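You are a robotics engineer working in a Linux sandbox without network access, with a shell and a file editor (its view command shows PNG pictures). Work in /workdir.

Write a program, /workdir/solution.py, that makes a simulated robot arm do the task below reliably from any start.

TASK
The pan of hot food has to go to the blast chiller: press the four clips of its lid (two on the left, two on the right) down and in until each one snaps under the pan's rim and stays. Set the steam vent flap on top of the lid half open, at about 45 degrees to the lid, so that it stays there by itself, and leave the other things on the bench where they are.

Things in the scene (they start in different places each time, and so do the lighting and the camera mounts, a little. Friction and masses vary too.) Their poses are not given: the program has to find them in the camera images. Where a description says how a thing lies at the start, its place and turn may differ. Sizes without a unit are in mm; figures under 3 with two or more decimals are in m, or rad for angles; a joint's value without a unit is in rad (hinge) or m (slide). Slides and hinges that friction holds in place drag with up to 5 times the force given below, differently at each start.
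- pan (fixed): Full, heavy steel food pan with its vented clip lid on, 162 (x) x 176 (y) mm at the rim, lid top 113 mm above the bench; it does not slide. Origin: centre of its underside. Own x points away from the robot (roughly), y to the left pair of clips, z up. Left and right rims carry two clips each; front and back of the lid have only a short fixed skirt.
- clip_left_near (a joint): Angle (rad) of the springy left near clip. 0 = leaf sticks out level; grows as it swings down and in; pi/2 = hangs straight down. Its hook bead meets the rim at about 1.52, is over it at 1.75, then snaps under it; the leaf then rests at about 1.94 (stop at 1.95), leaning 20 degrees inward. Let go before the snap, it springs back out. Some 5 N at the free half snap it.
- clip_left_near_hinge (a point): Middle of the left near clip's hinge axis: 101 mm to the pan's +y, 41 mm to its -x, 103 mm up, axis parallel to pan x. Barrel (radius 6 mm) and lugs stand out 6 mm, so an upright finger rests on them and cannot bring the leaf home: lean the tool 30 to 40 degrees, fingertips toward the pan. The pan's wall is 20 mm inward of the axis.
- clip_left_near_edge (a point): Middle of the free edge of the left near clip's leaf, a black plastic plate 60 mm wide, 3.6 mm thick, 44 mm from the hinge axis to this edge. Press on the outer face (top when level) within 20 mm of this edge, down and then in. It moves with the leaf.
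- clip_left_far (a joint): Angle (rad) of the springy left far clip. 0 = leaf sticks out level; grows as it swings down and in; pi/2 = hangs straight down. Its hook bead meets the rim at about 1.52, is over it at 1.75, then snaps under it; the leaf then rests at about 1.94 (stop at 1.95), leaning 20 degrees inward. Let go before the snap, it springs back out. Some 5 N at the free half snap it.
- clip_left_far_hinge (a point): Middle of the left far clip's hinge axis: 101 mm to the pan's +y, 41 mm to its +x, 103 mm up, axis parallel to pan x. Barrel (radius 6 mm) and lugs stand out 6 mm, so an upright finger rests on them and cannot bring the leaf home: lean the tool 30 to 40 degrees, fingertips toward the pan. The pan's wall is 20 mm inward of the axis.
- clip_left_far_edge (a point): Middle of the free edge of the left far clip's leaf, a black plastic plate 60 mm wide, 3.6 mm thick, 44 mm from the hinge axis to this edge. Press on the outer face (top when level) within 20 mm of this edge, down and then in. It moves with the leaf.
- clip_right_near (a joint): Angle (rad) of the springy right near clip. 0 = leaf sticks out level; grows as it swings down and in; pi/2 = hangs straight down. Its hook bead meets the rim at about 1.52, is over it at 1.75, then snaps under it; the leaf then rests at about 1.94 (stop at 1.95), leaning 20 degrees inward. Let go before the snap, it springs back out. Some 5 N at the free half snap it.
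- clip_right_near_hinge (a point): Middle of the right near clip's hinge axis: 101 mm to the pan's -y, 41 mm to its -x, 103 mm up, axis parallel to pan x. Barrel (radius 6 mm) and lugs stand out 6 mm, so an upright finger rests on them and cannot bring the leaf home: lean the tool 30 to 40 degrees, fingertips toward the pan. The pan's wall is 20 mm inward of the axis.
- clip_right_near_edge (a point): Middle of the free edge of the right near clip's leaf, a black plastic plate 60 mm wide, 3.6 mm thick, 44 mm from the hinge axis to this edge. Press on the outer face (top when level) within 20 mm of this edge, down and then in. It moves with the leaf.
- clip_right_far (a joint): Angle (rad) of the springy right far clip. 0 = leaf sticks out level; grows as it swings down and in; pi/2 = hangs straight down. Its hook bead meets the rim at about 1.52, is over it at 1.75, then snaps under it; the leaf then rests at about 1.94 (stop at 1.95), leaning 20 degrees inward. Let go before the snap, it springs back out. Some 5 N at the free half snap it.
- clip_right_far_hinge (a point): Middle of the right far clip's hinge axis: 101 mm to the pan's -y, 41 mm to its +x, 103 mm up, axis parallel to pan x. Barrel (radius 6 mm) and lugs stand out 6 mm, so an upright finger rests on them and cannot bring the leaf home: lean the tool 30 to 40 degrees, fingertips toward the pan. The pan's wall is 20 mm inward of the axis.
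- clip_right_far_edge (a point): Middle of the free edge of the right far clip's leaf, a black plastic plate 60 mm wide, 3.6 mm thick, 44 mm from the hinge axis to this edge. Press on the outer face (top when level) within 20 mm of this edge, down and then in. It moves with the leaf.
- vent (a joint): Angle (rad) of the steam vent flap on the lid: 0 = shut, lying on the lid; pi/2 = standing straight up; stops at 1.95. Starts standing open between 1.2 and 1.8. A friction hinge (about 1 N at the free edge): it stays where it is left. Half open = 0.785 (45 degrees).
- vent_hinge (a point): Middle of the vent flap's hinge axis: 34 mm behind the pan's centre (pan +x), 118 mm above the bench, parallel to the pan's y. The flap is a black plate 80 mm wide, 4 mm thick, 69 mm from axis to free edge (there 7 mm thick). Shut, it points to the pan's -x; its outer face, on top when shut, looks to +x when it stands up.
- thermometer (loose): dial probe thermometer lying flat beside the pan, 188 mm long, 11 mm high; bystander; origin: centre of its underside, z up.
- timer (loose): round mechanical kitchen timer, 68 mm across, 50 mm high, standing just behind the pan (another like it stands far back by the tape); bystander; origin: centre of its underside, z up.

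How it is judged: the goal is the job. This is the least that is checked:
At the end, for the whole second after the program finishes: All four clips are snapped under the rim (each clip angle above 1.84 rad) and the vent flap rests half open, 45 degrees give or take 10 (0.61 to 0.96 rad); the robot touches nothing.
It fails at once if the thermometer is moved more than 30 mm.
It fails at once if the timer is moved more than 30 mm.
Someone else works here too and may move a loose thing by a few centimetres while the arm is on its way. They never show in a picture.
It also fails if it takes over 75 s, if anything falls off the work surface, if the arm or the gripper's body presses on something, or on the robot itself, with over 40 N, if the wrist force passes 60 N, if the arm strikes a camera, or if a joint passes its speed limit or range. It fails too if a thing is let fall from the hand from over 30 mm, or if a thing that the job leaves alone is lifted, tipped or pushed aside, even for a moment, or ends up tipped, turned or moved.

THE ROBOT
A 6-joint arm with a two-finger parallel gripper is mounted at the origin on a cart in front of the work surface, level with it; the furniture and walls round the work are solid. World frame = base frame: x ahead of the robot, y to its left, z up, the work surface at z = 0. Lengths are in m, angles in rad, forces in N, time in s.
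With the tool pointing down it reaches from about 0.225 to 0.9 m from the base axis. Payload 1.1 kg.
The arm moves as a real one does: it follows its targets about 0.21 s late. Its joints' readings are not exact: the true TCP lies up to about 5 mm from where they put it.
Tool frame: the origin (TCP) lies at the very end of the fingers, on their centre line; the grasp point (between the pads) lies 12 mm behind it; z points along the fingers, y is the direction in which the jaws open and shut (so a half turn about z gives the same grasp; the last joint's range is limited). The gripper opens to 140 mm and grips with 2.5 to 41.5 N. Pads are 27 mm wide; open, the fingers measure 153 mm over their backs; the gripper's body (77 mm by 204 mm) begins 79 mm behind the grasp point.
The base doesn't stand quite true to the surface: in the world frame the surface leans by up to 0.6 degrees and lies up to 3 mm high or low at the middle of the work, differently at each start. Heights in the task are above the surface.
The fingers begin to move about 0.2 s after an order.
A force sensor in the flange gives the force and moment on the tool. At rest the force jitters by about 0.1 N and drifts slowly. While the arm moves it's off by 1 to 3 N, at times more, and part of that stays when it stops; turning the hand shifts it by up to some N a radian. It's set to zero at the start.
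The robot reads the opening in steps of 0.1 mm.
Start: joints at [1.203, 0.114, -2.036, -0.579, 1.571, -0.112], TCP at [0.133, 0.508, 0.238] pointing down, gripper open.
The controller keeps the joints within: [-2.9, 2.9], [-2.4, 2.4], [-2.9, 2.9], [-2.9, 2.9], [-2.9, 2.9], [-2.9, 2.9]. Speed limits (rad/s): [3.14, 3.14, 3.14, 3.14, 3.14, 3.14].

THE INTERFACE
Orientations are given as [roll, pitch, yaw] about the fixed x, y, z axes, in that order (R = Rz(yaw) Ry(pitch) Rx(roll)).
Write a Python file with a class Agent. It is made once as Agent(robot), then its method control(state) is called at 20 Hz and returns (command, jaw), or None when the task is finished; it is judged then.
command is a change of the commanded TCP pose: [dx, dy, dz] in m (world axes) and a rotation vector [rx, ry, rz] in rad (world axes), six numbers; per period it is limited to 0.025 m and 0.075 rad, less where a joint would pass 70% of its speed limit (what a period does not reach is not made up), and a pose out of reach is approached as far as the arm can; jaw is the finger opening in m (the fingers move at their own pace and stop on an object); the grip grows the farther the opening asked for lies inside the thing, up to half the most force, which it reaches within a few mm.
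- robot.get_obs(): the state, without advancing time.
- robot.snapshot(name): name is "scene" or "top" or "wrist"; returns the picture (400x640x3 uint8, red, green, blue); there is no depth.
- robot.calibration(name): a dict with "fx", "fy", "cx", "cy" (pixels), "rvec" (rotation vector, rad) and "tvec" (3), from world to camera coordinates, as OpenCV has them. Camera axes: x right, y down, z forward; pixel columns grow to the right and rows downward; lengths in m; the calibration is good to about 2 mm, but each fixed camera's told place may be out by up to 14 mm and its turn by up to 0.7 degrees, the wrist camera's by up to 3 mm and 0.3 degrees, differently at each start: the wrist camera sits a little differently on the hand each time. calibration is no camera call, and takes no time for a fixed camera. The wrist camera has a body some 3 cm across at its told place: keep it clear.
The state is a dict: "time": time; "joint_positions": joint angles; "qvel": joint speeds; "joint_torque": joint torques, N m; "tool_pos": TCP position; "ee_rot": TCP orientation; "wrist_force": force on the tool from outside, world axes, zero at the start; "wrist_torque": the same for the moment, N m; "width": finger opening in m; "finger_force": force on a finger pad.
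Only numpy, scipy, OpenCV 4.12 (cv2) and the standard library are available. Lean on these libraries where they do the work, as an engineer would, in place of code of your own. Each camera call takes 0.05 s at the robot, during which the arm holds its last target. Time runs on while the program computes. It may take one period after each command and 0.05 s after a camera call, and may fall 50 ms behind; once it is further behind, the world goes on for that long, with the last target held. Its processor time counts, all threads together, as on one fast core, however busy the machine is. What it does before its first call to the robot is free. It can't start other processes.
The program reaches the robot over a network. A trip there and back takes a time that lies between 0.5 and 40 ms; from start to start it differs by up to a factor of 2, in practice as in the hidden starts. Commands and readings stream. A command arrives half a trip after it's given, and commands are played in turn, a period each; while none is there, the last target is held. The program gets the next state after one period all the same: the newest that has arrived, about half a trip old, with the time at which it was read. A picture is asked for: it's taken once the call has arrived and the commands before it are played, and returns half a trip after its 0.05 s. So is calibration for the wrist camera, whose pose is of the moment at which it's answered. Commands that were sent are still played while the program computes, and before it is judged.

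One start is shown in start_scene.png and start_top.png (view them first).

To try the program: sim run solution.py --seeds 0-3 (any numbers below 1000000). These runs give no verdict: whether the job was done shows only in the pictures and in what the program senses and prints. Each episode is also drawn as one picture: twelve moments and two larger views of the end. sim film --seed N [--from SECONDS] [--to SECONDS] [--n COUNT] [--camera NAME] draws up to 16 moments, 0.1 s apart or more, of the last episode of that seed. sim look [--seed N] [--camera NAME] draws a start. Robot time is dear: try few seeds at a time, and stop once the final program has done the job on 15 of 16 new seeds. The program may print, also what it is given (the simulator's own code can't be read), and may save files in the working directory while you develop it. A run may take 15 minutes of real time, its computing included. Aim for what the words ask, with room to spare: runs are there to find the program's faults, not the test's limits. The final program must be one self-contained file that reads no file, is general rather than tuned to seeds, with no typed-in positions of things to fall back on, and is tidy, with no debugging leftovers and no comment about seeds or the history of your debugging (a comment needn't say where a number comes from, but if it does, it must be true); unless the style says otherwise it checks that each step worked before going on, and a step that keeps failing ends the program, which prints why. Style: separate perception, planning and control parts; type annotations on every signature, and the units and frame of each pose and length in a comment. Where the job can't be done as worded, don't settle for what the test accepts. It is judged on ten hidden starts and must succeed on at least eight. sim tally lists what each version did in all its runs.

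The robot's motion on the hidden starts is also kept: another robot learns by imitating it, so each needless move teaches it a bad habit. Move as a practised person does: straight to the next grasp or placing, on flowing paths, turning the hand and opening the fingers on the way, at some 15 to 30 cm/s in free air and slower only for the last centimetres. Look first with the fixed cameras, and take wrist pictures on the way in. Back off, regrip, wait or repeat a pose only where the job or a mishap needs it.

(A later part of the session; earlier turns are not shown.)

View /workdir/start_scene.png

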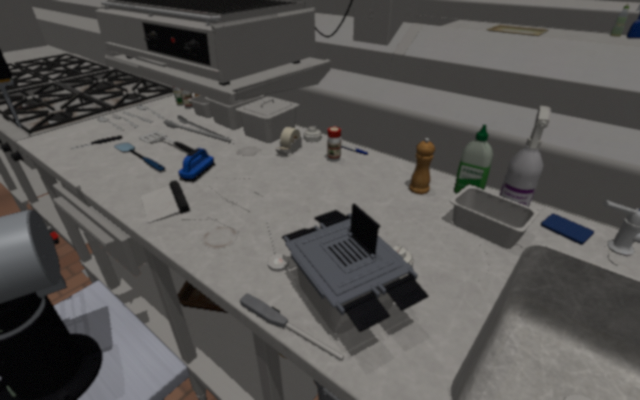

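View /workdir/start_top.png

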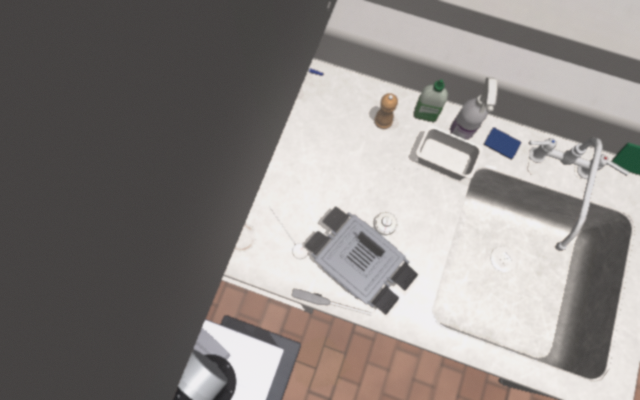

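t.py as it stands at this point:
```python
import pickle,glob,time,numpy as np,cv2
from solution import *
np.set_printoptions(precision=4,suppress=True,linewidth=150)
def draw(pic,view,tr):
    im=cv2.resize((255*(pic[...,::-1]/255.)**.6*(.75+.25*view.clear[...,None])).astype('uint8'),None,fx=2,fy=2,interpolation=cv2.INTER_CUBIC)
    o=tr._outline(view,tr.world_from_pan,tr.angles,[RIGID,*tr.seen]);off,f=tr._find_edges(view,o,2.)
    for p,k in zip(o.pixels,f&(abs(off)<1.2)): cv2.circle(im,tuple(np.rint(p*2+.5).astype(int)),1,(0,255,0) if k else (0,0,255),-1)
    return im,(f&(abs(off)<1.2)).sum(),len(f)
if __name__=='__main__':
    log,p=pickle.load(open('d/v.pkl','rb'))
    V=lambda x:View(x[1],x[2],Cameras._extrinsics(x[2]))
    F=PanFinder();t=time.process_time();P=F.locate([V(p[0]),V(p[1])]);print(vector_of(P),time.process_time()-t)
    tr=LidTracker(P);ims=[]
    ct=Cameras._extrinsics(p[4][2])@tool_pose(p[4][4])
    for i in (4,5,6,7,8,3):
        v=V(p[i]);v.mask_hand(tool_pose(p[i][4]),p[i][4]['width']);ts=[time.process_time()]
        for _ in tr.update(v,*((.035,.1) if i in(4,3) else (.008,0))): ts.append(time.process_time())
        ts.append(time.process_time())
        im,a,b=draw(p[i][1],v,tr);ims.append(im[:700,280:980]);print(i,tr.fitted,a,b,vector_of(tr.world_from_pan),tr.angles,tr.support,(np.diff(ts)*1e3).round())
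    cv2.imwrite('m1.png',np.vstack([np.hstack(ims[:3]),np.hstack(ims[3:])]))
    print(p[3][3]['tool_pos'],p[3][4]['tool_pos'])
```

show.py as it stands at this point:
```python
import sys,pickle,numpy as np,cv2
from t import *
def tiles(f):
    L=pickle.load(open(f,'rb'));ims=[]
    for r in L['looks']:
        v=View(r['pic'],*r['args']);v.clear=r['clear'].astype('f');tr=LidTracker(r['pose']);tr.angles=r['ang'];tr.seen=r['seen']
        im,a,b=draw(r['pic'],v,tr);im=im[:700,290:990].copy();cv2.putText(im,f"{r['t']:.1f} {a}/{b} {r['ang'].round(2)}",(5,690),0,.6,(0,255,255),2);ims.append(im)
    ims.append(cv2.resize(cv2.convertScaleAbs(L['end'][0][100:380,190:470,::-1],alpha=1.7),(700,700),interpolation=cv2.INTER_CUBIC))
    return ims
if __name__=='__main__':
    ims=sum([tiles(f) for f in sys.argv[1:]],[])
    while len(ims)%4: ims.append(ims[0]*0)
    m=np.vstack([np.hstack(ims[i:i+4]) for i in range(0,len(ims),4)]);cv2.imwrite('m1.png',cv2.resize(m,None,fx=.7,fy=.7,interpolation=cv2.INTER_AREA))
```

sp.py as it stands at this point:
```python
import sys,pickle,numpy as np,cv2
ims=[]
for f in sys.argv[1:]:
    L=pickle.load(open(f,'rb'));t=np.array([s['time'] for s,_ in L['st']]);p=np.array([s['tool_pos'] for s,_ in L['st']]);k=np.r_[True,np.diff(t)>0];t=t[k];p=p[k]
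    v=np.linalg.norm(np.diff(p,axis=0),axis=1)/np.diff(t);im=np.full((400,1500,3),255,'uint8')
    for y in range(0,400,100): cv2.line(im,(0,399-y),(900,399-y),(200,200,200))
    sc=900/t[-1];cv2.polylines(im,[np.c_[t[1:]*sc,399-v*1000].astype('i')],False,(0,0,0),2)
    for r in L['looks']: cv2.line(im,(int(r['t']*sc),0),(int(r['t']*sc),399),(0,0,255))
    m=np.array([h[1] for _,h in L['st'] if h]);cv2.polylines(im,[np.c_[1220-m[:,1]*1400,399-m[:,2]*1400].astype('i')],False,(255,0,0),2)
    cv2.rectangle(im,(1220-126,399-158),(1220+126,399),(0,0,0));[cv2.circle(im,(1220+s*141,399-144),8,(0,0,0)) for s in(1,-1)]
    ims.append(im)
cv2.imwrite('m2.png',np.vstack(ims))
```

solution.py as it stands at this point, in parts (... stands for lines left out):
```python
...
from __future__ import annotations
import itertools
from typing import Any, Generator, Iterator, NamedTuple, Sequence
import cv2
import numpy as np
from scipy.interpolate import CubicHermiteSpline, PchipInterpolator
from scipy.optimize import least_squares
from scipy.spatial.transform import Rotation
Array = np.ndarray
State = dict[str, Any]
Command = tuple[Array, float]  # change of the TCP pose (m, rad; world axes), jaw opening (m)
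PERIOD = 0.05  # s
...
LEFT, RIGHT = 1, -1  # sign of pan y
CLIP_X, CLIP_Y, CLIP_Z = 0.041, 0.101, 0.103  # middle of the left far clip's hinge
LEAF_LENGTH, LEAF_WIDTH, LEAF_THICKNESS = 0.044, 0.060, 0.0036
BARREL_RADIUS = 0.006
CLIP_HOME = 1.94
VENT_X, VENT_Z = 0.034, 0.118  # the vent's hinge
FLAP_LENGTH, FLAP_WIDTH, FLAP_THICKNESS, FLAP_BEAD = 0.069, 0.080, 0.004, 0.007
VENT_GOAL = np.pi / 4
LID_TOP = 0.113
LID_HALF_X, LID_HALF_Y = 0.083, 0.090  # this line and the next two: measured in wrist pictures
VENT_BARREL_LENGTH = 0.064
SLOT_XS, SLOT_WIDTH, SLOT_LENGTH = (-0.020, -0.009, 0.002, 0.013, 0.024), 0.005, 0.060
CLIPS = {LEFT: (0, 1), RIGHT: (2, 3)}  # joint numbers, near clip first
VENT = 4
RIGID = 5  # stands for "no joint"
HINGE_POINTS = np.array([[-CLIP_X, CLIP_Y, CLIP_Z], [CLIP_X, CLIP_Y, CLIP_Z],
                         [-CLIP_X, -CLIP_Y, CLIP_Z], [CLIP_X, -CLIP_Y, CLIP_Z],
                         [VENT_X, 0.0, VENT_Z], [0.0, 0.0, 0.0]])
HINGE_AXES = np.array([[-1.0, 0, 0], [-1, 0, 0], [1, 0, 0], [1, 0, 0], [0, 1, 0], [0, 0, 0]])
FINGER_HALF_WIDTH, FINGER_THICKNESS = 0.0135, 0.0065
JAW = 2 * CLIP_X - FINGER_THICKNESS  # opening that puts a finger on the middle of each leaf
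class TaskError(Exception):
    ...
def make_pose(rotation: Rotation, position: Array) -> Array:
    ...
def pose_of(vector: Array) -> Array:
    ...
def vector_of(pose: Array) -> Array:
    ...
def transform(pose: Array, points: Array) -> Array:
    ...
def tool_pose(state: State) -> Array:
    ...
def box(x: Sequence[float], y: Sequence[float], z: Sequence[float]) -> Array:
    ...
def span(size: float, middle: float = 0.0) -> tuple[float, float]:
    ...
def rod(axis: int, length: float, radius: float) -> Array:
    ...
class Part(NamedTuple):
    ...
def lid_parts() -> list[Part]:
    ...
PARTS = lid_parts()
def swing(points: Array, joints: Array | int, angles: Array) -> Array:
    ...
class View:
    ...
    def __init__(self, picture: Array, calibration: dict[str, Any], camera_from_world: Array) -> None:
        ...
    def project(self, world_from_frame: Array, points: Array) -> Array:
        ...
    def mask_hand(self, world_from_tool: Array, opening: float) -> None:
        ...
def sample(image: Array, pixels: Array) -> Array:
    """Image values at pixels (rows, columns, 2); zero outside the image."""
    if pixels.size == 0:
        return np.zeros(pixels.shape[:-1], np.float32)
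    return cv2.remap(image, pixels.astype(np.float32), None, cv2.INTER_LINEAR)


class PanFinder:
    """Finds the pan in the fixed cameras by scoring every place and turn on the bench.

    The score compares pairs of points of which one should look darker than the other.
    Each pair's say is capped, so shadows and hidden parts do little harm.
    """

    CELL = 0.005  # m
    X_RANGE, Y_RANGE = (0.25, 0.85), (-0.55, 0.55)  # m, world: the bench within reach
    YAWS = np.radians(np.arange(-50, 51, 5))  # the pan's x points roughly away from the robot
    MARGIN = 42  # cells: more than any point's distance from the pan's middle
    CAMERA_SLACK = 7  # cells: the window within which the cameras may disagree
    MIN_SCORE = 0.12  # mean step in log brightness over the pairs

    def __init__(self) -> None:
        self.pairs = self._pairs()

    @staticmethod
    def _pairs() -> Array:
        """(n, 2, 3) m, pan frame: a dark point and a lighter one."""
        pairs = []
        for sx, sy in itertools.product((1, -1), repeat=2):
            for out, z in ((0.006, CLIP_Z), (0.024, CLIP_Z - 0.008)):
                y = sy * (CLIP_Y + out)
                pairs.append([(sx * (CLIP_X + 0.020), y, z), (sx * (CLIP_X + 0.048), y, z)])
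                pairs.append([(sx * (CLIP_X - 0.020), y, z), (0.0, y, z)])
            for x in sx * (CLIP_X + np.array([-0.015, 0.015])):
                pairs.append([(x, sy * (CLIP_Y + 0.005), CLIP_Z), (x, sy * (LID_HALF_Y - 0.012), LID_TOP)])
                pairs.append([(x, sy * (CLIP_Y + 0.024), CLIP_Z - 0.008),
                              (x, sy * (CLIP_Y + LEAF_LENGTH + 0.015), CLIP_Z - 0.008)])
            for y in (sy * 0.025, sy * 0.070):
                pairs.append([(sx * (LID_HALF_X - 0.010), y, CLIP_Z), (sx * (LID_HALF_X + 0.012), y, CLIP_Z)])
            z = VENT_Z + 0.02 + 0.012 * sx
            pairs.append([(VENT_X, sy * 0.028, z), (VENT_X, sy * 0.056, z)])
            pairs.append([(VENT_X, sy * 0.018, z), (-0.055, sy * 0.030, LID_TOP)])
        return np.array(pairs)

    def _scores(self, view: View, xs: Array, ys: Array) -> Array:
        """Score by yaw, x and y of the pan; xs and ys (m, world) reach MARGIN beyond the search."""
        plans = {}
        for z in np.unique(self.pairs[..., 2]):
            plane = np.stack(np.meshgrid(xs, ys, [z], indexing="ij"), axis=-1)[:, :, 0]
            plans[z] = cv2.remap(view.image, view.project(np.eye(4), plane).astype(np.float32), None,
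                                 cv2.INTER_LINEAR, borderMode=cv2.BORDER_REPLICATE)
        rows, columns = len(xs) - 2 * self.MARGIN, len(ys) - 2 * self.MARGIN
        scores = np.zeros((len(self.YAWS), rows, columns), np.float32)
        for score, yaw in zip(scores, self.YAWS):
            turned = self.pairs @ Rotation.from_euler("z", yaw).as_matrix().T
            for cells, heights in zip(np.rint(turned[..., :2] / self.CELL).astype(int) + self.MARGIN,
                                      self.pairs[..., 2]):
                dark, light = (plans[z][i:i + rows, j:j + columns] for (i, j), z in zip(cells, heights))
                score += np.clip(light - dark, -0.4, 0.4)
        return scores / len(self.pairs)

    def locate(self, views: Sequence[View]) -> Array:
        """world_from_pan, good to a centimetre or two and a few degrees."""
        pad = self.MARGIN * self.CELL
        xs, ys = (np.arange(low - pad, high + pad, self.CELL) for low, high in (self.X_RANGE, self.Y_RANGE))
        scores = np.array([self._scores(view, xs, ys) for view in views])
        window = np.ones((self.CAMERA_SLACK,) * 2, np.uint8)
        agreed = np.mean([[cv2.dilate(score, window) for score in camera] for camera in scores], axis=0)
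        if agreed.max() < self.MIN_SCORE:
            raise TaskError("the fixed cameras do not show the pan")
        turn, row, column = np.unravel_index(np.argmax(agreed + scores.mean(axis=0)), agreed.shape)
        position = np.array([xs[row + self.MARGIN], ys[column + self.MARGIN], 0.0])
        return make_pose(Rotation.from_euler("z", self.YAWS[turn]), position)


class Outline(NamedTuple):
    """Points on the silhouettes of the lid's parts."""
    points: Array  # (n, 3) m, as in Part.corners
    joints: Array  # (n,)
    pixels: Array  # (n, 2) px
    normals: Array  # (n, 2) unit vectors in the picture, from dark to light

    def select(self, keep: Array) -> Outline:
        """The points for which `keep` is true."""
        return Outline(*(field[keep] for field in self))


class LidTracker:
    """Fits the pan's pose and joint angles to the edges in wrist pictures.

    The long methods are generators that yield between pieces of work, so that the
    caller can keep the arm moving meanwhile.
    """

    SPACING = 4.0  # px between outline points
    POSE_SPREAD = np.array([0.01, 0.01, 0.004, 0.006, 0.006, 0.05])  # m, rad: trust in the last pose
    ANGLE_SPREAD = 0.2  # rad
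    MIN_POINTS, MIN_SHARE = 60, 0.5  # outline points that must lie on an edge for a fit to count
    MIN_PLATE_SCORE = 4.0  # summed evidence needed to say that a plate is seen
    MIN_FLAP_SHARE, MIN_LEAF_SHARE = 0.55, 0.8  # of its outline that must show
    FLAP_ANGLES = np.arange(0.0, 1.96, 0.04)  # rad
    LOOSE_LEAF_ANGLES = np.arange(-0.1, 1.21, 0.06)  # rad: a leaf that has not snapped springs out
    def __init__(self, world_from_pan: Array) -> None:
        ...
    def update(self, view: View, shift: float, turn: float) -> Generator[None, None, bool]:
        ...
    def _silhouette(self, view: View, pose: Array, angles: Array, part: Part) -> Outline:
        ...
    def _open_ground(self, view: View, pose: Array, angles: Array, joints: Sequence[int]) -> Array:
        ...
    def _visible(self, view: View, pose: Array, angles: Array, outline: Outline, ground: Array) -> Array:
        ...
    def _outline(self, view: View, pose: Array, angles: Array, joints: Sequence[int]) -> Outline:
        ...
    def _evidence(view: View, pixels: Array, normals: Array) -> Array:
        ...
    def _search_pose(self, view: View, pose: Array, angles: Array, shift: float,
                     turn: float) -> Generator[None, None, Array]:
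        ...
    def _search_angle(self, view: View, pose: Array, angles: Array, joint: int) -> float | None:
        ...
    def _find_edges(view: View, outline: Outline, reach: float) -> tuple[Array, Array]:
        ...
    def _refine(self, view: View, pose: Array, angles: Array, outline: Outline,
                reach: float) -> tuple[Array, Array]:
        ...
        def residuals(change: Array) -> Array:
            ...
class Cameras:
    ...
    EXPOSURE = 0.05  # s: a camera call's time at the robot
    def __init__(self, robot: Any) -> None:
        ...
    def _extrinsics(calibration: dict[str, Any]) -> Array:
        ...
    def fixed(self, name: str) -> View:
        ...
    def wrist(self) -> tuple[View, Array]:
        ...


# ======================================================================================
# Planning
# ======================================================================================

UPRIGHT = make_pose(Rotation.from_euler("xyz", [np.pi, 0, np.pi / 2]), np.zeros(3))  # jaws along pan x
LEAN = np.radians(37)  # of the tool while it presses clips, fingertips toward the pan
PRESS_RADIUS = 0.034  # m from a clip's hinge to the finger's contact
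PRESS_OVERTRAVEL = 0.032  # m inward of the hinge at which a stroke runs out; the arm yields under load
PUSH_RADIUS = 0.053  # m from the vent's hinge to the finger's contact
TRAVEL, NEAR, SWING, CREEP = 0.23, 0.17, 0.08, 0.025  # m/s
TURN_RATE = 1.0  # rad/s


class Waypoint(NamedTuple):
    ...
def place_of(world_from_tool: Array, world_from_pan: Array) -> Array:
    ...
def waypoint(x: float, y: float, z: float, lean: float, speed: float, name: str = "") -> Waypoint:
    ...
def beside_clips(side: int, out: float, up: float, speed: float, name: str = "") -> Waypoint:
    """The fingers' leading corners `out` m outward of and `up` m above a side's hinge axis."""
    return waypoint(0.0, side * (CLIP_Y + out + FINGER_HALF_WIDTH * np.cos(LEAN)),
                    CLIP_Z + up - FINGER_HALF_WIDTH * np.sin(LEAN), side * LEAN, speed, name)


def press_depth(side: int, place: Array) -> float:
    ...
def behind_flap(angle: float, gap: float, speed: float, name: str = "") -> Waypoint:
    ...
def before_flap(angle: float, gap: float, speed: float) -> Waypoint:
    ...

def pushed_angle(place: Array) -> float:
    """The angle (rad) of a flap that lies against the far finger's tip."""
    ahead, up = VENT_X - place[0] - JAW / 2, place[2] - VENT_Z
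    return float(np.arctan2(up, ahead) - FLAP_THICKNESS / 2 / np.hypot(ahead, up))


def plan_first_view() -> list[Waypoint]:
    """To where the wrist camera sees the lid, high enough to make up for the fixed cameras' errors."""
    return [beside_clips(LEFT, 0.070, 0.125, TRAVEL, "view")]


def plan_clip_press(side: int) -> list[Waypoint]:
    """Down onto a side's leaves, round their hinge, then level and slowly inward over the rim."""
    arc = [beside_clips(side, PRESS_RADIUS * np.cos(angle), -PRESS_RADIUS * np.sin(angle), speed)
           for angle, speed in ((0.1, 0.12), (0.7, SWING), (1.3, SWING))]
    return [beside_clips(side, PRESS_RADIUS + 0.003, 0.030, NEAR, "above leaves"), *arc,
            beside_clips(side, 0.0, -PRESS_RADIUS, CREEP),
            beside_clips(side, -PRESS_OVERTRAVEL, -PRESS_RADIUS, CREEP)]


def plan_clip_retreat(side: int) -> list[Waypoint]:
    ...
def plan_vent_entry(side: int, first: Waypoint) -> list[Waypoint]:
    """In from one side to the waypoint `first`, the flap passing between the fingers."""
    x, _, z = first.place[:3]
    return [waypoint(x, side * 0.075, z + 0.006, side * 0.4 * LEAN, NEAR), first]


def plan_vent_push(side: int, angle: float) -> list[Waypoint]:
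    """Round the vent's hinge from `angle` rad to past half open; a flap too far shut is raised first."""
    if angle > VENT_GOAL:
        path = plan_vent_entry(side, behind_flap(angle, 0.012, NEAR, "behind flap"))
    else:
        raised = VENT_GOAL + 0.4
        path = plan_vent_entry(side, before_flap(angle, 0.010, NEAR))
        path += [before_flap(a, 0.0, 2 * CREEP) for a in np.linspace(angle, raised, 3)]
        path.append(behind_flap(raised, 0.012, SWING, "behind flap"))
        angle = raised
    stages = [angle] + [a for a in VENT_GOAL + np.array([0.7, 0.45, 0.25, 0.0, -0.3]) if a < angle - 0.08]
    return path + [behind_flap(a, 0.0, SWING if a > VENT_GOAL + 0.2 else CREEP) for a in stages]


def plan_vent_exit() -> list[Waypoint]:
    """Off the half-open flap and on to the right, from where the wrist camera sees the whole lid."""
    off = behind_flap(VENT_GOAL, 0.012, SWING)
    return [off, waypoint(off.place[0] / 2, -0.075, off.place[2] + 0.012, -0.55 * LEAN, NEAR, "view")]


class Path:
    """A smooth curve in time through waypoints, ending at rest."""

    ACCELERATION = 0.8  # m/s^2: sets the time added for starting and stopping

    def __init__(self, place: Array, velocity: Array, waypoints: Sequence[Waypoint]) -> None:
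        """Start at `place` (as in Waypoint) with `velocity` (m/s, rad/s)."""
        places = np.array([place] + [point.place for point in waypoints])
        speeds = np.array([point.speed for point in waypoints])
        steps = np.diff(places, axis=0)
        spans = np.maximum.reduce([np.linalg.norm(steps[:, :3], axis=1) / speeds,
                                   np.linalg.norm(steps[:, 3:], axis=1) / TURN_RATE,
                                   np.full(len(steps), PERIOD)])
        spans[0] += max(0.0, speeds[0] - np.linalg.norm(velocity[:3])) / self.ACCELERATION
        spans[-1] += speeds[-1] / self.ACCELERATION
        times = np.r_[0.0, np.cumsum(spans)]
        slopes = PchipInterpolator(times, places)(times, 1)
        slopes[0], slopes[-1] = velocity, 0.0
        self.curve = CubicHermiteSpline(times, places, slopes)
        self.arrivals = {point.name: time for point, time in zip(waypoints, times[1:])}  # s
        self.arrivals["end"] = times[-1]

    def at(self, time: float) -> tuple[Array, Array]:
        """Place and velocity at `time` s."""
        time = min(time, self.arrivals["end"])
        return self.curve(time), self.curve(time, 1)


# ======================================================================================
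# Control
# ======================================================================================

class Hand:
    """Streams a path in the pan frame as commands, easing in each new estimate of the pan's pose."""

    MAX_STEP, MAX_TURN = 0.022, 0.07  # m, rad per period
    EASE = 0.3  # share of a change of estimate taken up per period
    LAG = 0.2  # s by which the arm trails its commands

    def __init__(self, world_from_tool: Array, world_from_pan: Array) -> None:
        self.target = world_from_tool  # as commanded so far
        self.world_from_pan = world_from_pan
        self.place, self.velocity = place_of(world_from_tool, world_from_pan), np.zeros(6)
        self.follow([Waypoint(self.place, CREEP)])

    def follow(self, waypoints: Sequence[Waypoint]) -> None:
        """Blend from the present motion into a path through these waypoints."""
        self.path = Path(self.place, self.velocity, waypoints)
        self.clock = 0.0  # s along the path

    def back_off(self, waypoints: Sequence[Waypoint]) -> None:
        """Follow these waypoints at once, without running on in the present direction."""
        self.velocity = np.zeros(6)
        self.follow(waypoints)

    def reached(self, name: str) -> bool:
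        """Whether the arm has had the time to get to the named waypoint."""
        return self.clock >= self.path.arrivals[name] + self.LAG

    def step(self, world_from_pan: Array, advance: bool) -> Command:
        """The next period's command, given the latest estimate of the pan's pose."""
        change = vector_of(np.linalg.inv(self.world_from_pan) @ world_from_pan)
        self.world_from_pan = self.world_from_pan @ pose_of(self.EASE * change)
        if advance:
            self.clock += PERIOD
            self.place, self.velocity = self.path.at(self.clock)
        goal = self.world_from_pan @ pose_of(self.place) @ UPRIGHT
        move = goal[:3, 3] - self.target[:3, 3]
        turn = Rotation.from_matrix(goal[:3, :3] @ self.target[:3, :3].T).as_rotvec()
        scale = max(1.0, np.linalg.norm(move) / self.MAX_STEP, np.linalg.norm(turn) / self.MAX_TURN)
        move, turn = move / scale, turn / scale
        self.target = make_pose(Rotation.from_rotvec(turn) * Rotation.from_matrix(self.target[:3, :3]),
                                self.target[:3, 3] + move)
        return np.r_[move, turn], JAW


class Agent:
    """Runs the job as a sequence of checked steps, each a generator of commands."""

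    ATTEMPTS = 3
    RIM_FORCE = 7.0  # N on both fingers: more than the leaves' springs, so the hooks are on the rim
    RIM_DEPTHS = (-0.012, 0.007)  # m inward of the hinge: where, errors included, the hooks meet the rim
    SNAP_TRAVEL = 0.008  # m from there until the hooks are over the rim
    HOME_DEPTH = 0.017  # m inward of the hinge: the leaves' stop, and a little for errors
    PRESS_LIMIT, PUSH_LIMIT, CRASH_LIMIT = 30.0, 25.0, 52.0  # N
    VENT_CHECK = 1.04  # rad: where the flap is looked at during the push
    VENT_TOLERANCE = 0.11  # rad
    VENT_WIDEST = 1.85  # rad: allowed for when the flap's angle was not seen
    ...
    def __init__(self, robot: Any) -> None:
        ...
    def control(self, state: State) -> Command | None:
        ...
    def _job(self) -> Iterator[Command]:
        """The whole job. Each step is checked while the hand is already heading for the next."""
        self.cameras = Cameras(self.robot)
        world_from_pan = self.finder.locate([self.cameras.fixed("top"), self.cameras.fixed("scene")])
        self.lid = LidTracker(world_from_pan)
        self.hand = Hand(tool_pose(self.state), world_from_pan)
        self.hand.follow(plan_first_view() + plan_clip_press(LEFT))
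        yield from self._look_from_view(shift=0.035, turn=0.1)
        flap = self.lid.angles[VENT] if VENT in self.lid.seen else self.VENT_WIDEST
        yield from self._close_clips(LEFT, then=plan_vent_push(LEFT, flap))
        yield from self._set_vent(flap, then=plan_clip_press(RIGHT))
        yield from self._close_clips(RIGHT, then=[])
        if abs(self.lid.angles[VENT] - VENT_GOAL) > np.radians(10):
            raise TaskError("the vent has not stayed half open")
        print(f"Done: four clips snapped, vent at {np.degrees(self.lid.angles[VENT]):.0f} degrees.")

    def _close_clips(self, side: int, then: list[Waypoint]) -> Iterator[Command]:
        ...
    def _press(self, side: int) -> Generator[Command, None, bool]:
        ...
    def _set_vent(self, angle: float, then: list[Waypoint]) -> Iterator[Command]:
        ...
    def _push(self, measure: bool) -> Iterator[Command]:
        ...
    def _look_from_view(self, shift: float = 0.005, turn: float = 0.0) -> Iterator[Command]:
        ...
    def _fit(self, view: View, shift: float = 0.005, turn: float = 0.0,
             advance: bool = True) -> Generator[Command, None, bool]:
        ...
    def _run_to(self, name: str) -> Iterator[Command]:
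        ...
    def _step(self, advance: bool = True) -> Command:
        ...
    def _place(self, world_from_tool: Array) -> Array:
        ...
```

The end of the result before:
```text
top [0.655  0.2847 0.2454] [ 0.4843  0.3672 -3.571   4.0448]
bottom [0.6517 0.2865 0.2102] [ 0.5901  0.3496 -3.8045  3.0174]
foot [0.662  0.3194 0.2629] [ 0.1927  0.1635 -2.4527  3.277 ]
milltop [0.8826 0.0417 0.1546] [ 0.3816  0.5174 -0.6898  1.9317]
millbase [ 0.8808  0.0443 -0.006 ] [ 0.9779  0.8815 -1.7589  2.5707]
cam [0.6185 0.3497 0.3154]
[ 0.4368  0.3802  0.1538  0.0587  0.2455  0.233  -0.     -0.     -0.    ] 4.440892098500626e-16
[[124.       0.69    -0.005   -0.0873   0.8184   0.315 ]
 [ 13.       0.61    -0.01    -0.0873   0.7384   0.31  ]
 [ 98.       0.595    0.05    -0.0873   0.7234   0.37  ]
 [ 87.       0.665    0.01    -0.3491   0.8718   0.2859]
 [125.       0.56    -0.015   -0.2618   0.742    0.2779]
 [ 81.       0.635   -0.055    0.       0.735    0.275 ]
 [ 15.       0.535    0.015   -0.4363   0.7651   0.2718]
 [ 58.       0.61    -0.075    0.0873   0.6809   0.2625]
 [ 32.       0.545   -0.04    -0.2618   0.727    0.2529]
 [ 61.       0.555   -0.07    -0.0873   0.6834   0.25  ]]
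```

```bash
cd /workdir; cp solution.py old.py; python - <<'E'
s=open('solution.py').read()
def rep(a,b):
    global s
    assert s.count(a)==1,a
    s=s.replace(a,b)
rep('''LEAN = np.radians(37)  # of the tool while it presses clips, fingertips toward the pan
''','''LEAN = np.radians(35)  # of the tool as it brings the leaves home, fingertips toward the pan
# Lean (rad) above the leaves. A low shelf overhangs the back left of the bench, so on the left the
# hand comes down nearly upright and rolls with the leaves.
LEAN_ABOVE = {LEFT: np.radians(5), RIGHT: LEAN}
OPEN_BENCH = 0.45  # m, world x: beyond this the hand reaches in from the front, past that shelf
''')
rep('''    return waypoint(0.0, side * (CLIP_Y + out + FINGER_HALF_WIDTH * np.cos(LEAN)),
                    CLIP_Z + up - FINGER_HALF_WIDTH * np.sin(LEAN), side * LEAN, speed, name)
''','''    lean = np.interp(up, [-0.033, 0.0, 0.030], [LEAN, (LEAN + 3 * LEAN_ABOVE[side]) / 4, LEAN_ABOVE[side]])
    return waypoint(0.0, side * (CLIP_Y + out + FINGER_HALF_WIDTH * np.cos(lean)),
                    CLIP_Z + up - FINGER_HALF_WIDTH * np.sin(lean), side * lean, speed, name)
''')
a=s.index("def plan_first_view");b=s.index("def plan_clip_press")
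s=s[:a]+'''def plan_first_view(start: Array, world_from_pan: Array) -> list[Waypoint]:
    """From the place `start` to where the wrist camera sees the lid, well above the flap."""
    view = beside_clips(LEFT, 0.0, 0.125, TRAVEL, "view")
    depth = transform(world_from_pan, view.place[:3])[0] - OPEN_BENCH
    via = start + 0.75 * (view.place - start)
    via[:3] -= 0.4 * max(depth, 0.0) * (world_from_pan[0, :3] + world_from_pan[1, :3])
    return [Waypoint(via, TRAVEL), view]


'''+s[b:]
rep("plan_first_view() +","plan_first_view(self.hand.place, world_from_pan) +")
rep("side * 0.4 * LEAN, NEAR), first]","side * 0.4 * LEAN_ABOVE[side], NEAR), first]")
rep("np.arange(-0.1, 1.21, 0.06)","np.arange(-0.1, 1.51, 0.06)")
rep("0.25, 0.0, -0.3])","0.25, 0.0, -0.4])")
rep("VENT_TOLERANCE = 0.11","VENT_TOLERANCE = 0.10")
open('solution.py','w').write(s)
E
cat > sweep.py <<'E'
import numpy as np,old,solution as new,itertools
from solution import *
np.set_printoptions(precision=3,suppress=True,linewidth=150)
T0=make_pose(Rotation.from_euler('xyz',[np.pi,0,1.315]),[.133,.508,.238])
g=np.array(list(itertools.product((-.0385,.0385),np.linspace(-.102,.102,9),(-.091,-.125,-.16))))
pts=np.vstack([g,[[.0726,.005,-.174]],[[0,0,z] for z in (-.18,-.233,-.27)]]);rad=np.r_[np.zeros(len(g)),.02,.04,.04,.04]
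def bd(P,lo,hi): return np.linalg.norm(np.maximum(0,np.maximum(np.array(lo)-P,P-hi)),axis=-1)
def clear(M,x,y,yaw):
    W=pose_of(np.array([x,y,0,0,0,yaw]));st=M.place_of(T0,W)
    p1=M.Path(st,np.zeros(6),(M.plan_first_view() if M is old else M.plan_first_view(st,W))+M.plan_clip_press(1))
    p2=M.Path(M.beside_clips(1,-.012,-.034,1).place,np.zeros(6),M.plan_clip_retreat(1)+M.plan_vent_push(1,1.8))
    best=(9,);rmin=9
    for k,p in enumerate((p1,p2)):
        for t in np.arange(0,p.arrivals['end'],.05):
            T=W@pose_of(p.at(t)[0])@UPRIGHT;P=transform(T,pts);rmin=min(rmin,np.hypot(*T[:2,3]))
            d=np.minimum(bd(P,[.653,.285,.21],[2,2,.247]),bd(P,[.64,.31,.247],[2,2,.6]))-rad
            if d.min()<best[0]: best=(d.min(),k,t,d.argmin(),T[2,3])
    return np.r_[best,rmin]
for P in [(.643,-.041,0),(.549,.002,-.145),(.6,.018,.3),(.63,-.03,-.35),(.64,.02,-.1),(.64,.02,-.45),(.6,.02,-.5),(.42,-.28,-.1),(.45,-.15,.45)]: print(P,clear(old,*P),clear(new,*P))
E
python sweep.py; python - <<'E'
import glob,pickle
from t import *
ims=[]
for f in sorted(glob.glob('d/r_*')):
    L=pickle.load(open(f,'rb'));p,a=L['fixed'][1];v=View(p,*a);c=v.project(np.eye(4),np.array([.655,.2847,.2454]));x,y=(c-30).astype(int)
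    im=cv2.resize(cv2.convertScaleAbs(p[y:y+60,x:x+60,::-1],alpha=1.8),None,fx=3,fy=3);cv2.circle(im,(90,90),3,(0,0,255),-1);ims.append(im)
cv2.imwrite('m1.png',np.hstack(ims))
o=np.load('poses.npy');r=np.hypot(o[:,1],o[:,2]);b=np.arctan2(o[:,2],o[:,1]);print(np.percentile(np.c_[o[:,1:],r,b,o[:,3]-b],[0,5,50,95,100],axis=0))
E
```

View /workdir/m1.png

```text
(0.643, -0.041, 0) [-0.04   0.     2.9   57.     0.222  0.504] [ 0.024  0.     4.85  57.     0.062  0.375]
(0.549, 0.002, -0.145) [ 0.     0.     2.1   52.     0.228  0.5  ] [ 0.022  0.     4.3   57.     0.064  0.398]
(0.6, 0.018, 0.3) [ 0.02   1.     0.95  53.     0.151  0.496] [ 0.028  0.     3.95  53.     0.082  0.412]
(0.63, -0.03, -0.35) [-0.04   0.     2.35  56.     0.229  0.509] [ 0.027  0.     4.95  57.     0.063  0.375]
(0.64, 0.02, -0.1) [-0.04   0.     2.5   56.     0.226  0.516] [-0.026  0.     4.7   56.     0.063  0.387]
(0.64, 0.02, -0.45) [-0.04   0.     2.2   57.     0.231  0.513] [-0.005  0.     4.6   54.     0.08   0.398]
(0.6, 0.02, -0.5) [-0.04   0.     2.2   57.     0.23   0.508] [ 0.001  0.     4.45  54.     0.078  0.401]
(0.42, -0.28, -0.1) [ 0.203  0.     2.1   53.     0.232  0.366] [ 0.274  0.     1.95  53.     0.232  0.327]
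(0.45, -0.15, 0.45) [ 0.265  0.     2.1   51.     0.228  0.34 ] [ 0.262  0.     2.1   53.     0.23   0.34 ]
[[ 0.44   -0.31   -0.6109  0.4646 -0.6009 -0.4644]
 [ 0.47   -0.27   -0.4363  0.4938 -0.4721 -0.251 ]
 [ 0.545  -0.145  -0.0873  0.5698 -0.2583  0.1798]
 [ 0.635  -0.005   0.3491  0.647  -0.0072  0.6474]
 [ 0.69    0.07    0.5236  0.69    0.1161  0.9   ]]
```

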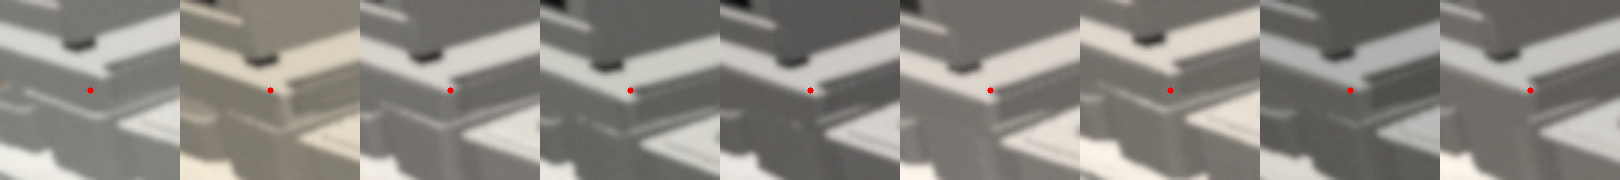

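```bash
cd /workdir; python - <<'E'
s=open('solution.py').read()
def rep(a,b):
    global s
    assert s.count(a)==1,a
    s=s.replace(a,b)
rep("np.radians(35)  # of","np.radians(33)  # of")
rep("OPEN_BENCH = 0.45  # m, world x: beyond this the hand reaches in from the front, past that shelf","OPEN_BENCH = np.array([0.45, 0.0])  # m, world x and y: past both, the way in bends away from that shelf")
rep("transform(world_from_pan, view.place[:3])[0] - OPEN_BENCH","np.min(transform(world_from_pan, view.place[:3])[:2] - OPEN_BENCH)")
open('solution.py','w').write(s)
E
cat >> sweep.py <<'E'
o=np.load('poses.npy');R=np.array([np.r_[p,clear(old,*p[1:])[0],clear(new,*p[1:])] for p in o]);print(R[np.argsort(R[:,5])[:8]],R[:,-1].min(),(R[:,4]<0).sum())
E
python sweep.py; cat solution.py dbg_tail.py > dbg.py; for s in 87 124; do sim run dbg.py --seeds $s; done; python show.py $(ls d/r_*|tail -2);python sp.py $(ls d/r_*|tail -2)
```

View /workdir/m1.png

View /workdir/m2.png

```text
(0.643, -0.041, 0) [-0.04   0.     2.9   57.     0.222  0.504] [ 0.027  0.     4.4   54.     0.076  0.438]
(0.549, 0.002, -0.145) [ 0.     0.     2.1   52.     0.228  0.5  ] [ 0.027  0.     4.3   57.     0.064  0.398]
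(0.6, 0.018, 0.3) [ 0.02   1.     0.95  53.     0.151  0.496] [ 0.028  0.     3.95  53.     0.082  0.412]
(0.63, -0.03, -0.35) [-0.04   0.     2.35  56.     0.229  0.509] [ 0.034  0.     4.5   54.     0.075  0.439]
(0.64, 0.02, -0.1) [-0.04   0.     2.5   56.     0.226  0.516] [-0.02   0.     4.15  54.     0.088  0.423]
(0.64, 0.02, -0.45) [-0.04   0.     2.2   57.     0.231  0.513] [-0.004  0.     4.45  54.     0.077  0.443]
(0.6, 0.02, -0.5) [-0.04   0.     2.2   57.     0.23   0.508] [ 0.003  0.     4.35  54.     0.077  0.435]
(0.42, -0.28, -0.1) [ 0.203  0.     2.1   53.     0.232  0.366] [ 0.274  0.     1.95  53.     0.232  0.327]
(0.45, -0.15, 0.45) [ 0.265  0.     2.1   51.     0.228  0.34 ] [ 0.262  0.     2.1   53.     0.23   0.34 ]
[[ 98.      0.595   0.05   -0.087  -0.027  -0.018   0.      4.35   57.      0.064   0.404]
 [124.      0.69   -0.005  -0.087  -0.04   -0.007   0.      4.5    54.      0.078   0.443]
 [ 87.      0.665   0.01   -0.349  -0.04   -0.005   0.      4.5    54.      0.078   0.44 ]
 [ 15.      0.535   0.015  -0.436  -0.04   -0.      0.      4.1    54.      0.078   0.403]
 [ 55.      0.635   0.05    0.349   0.      0.      0.      3.8    52.      0.099   0.42 ]
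 [ 13.      0.61   -0.01   -0.087  -0.04    0.003   0.      4.25   54.      0.077   0.422]
 [125.      0.56   -0.015  -0.262  -0.04    0.016   0.      4.2    54.      0.075   0.41 ]
 [ 76.      0.6     0.07    0.524   0.032   0.038   1.      1.2    51.      0.169   0.434]] 0.32359466402461523 20
seed 87: ran (15.69 s)
  peaks (forces smoothed over 0.04 s; joint_speed as a share of its limit): {'wrist_N': 18.99, 'joint_speed': 0.24}
  printed:
    coarse [ 575.   -40.     0.     0.     0.  -261.8]
    3.46 True [ 588.1  -28.2   -4.8   -3.8    1.1 -290.3] [0.29 0.23 0.4  0.4  1.65] {0, 1, 4}
     press 1 t 5.72 pre 3.1 contact -3.9 peak [ 0.4 20.9 -0.2] at -1.0 end 6.9 f 3.9 True
    6.87 False [ 588.1  -28.2   -4.8   -3.8    1.1 -290.3] [1.94 1.94 0.4  0.4  1.65] {0, 1, 4}
    7.02 True [ 588.8  -27.9   -3.6   -2.5    1.1 -286.4] [1.94 1.94 0.4  0.4  1.65] set()
    8.72 True [ 587.3  -28.3   -5.7   -2.5    0.8 -288.2] [1.94 1.94 0.4  0.4  1.09] {4}
     push t 9.53 offset 0.021 angle 0.785 [ 1.3  2.3 11.9]
    10.68 True [ 587.1  -28.3   -6.3  -13.2    2.6 -291.3] [1.94 1.94 0.29 0.27 0.7 ] {2, 3, 4}
     press -1 t 12.83 pre 2.6 contact -0.5 peak [ -5.  -18.6   3.4] at 2.8 end 10.0 f 4.8 True
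    14.18 True [ 587.3  -27.8   -6.6  -13.9   -0.1 -290. ] [1.94 1.94 1.94 1.94 0.72] {4}
    Done: four clips snapped, vent at 41 degrees.
    d/r_1799215960720923251.pkl
seed 87 drawn, picture: /workdir/pics/film_13_87.png
1 run
seed 124: ran (15.94 s)
  peaks (forces smoothed over 0.04 s; joint_speed as a share of its limit): {'wrist_N': 20.83, 'joint_speed': 0.26}
  printed:
    coarse [660. -30.   0.   0.   0.   0.]
    3.61 True [645.2 -41.3  -3.4   0.1   0.9   7.6] [0.37 0.53 0.4  0.4  1.52] {0, 1, 4}
     press 1 t 5.92 pre 2.1 contact -3.3 peak [-6.8 18.6  4.2] at 0.3 end 9.4 f -0.3 True
    7.07 False [645.2 -41.3  -3.4   0.1   0.9   7.6] [1.94 1.94 0.4  0.4  1.52] {0, 1, 4}
    7.22 False [645.2 -41.3  -3.4   0.1   0.9   7.6] [1.94 1.94 0.4  0.4  1.52] {0, 1, 4}
    7.42 True [645.2 -42.2  -3.6   0.6   1.6   9.8] [1.94 1.94 0.4  0.4  1.52] set()
    9.03 True [643.8 -40.9  -2.9   5.3   3.9   6.6] [1.94 1.94 0.4  0.4  1.08] {4}
     push t 9.72 offset 0.055 angle 0.785 [1.1 5.8 9.9]
    10.82 True [643.  -41.4  -2.2  -3.6   6.8   7.7] [1.94 1.94 0.12 0.35 0.69] {2, 3, 4}
     press -1 t 13.08 pre 1.7 contact -0.6 peak [  1.5 -20.2  -4.2] at 2.1 end 12.4 f -1.3 True
    14.43 True [642.9 -41.4  -2.5   1.4   8.4   7.2] [1.94 1.94 1.94 1.94 0.75] {4}
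    Done: four clips snapped, vent at 43 degrees.
    d/r_1799215983572494039.pkl
seed 124 drawn, picture: /workdir/pics/film_14_124.png
1 run
```

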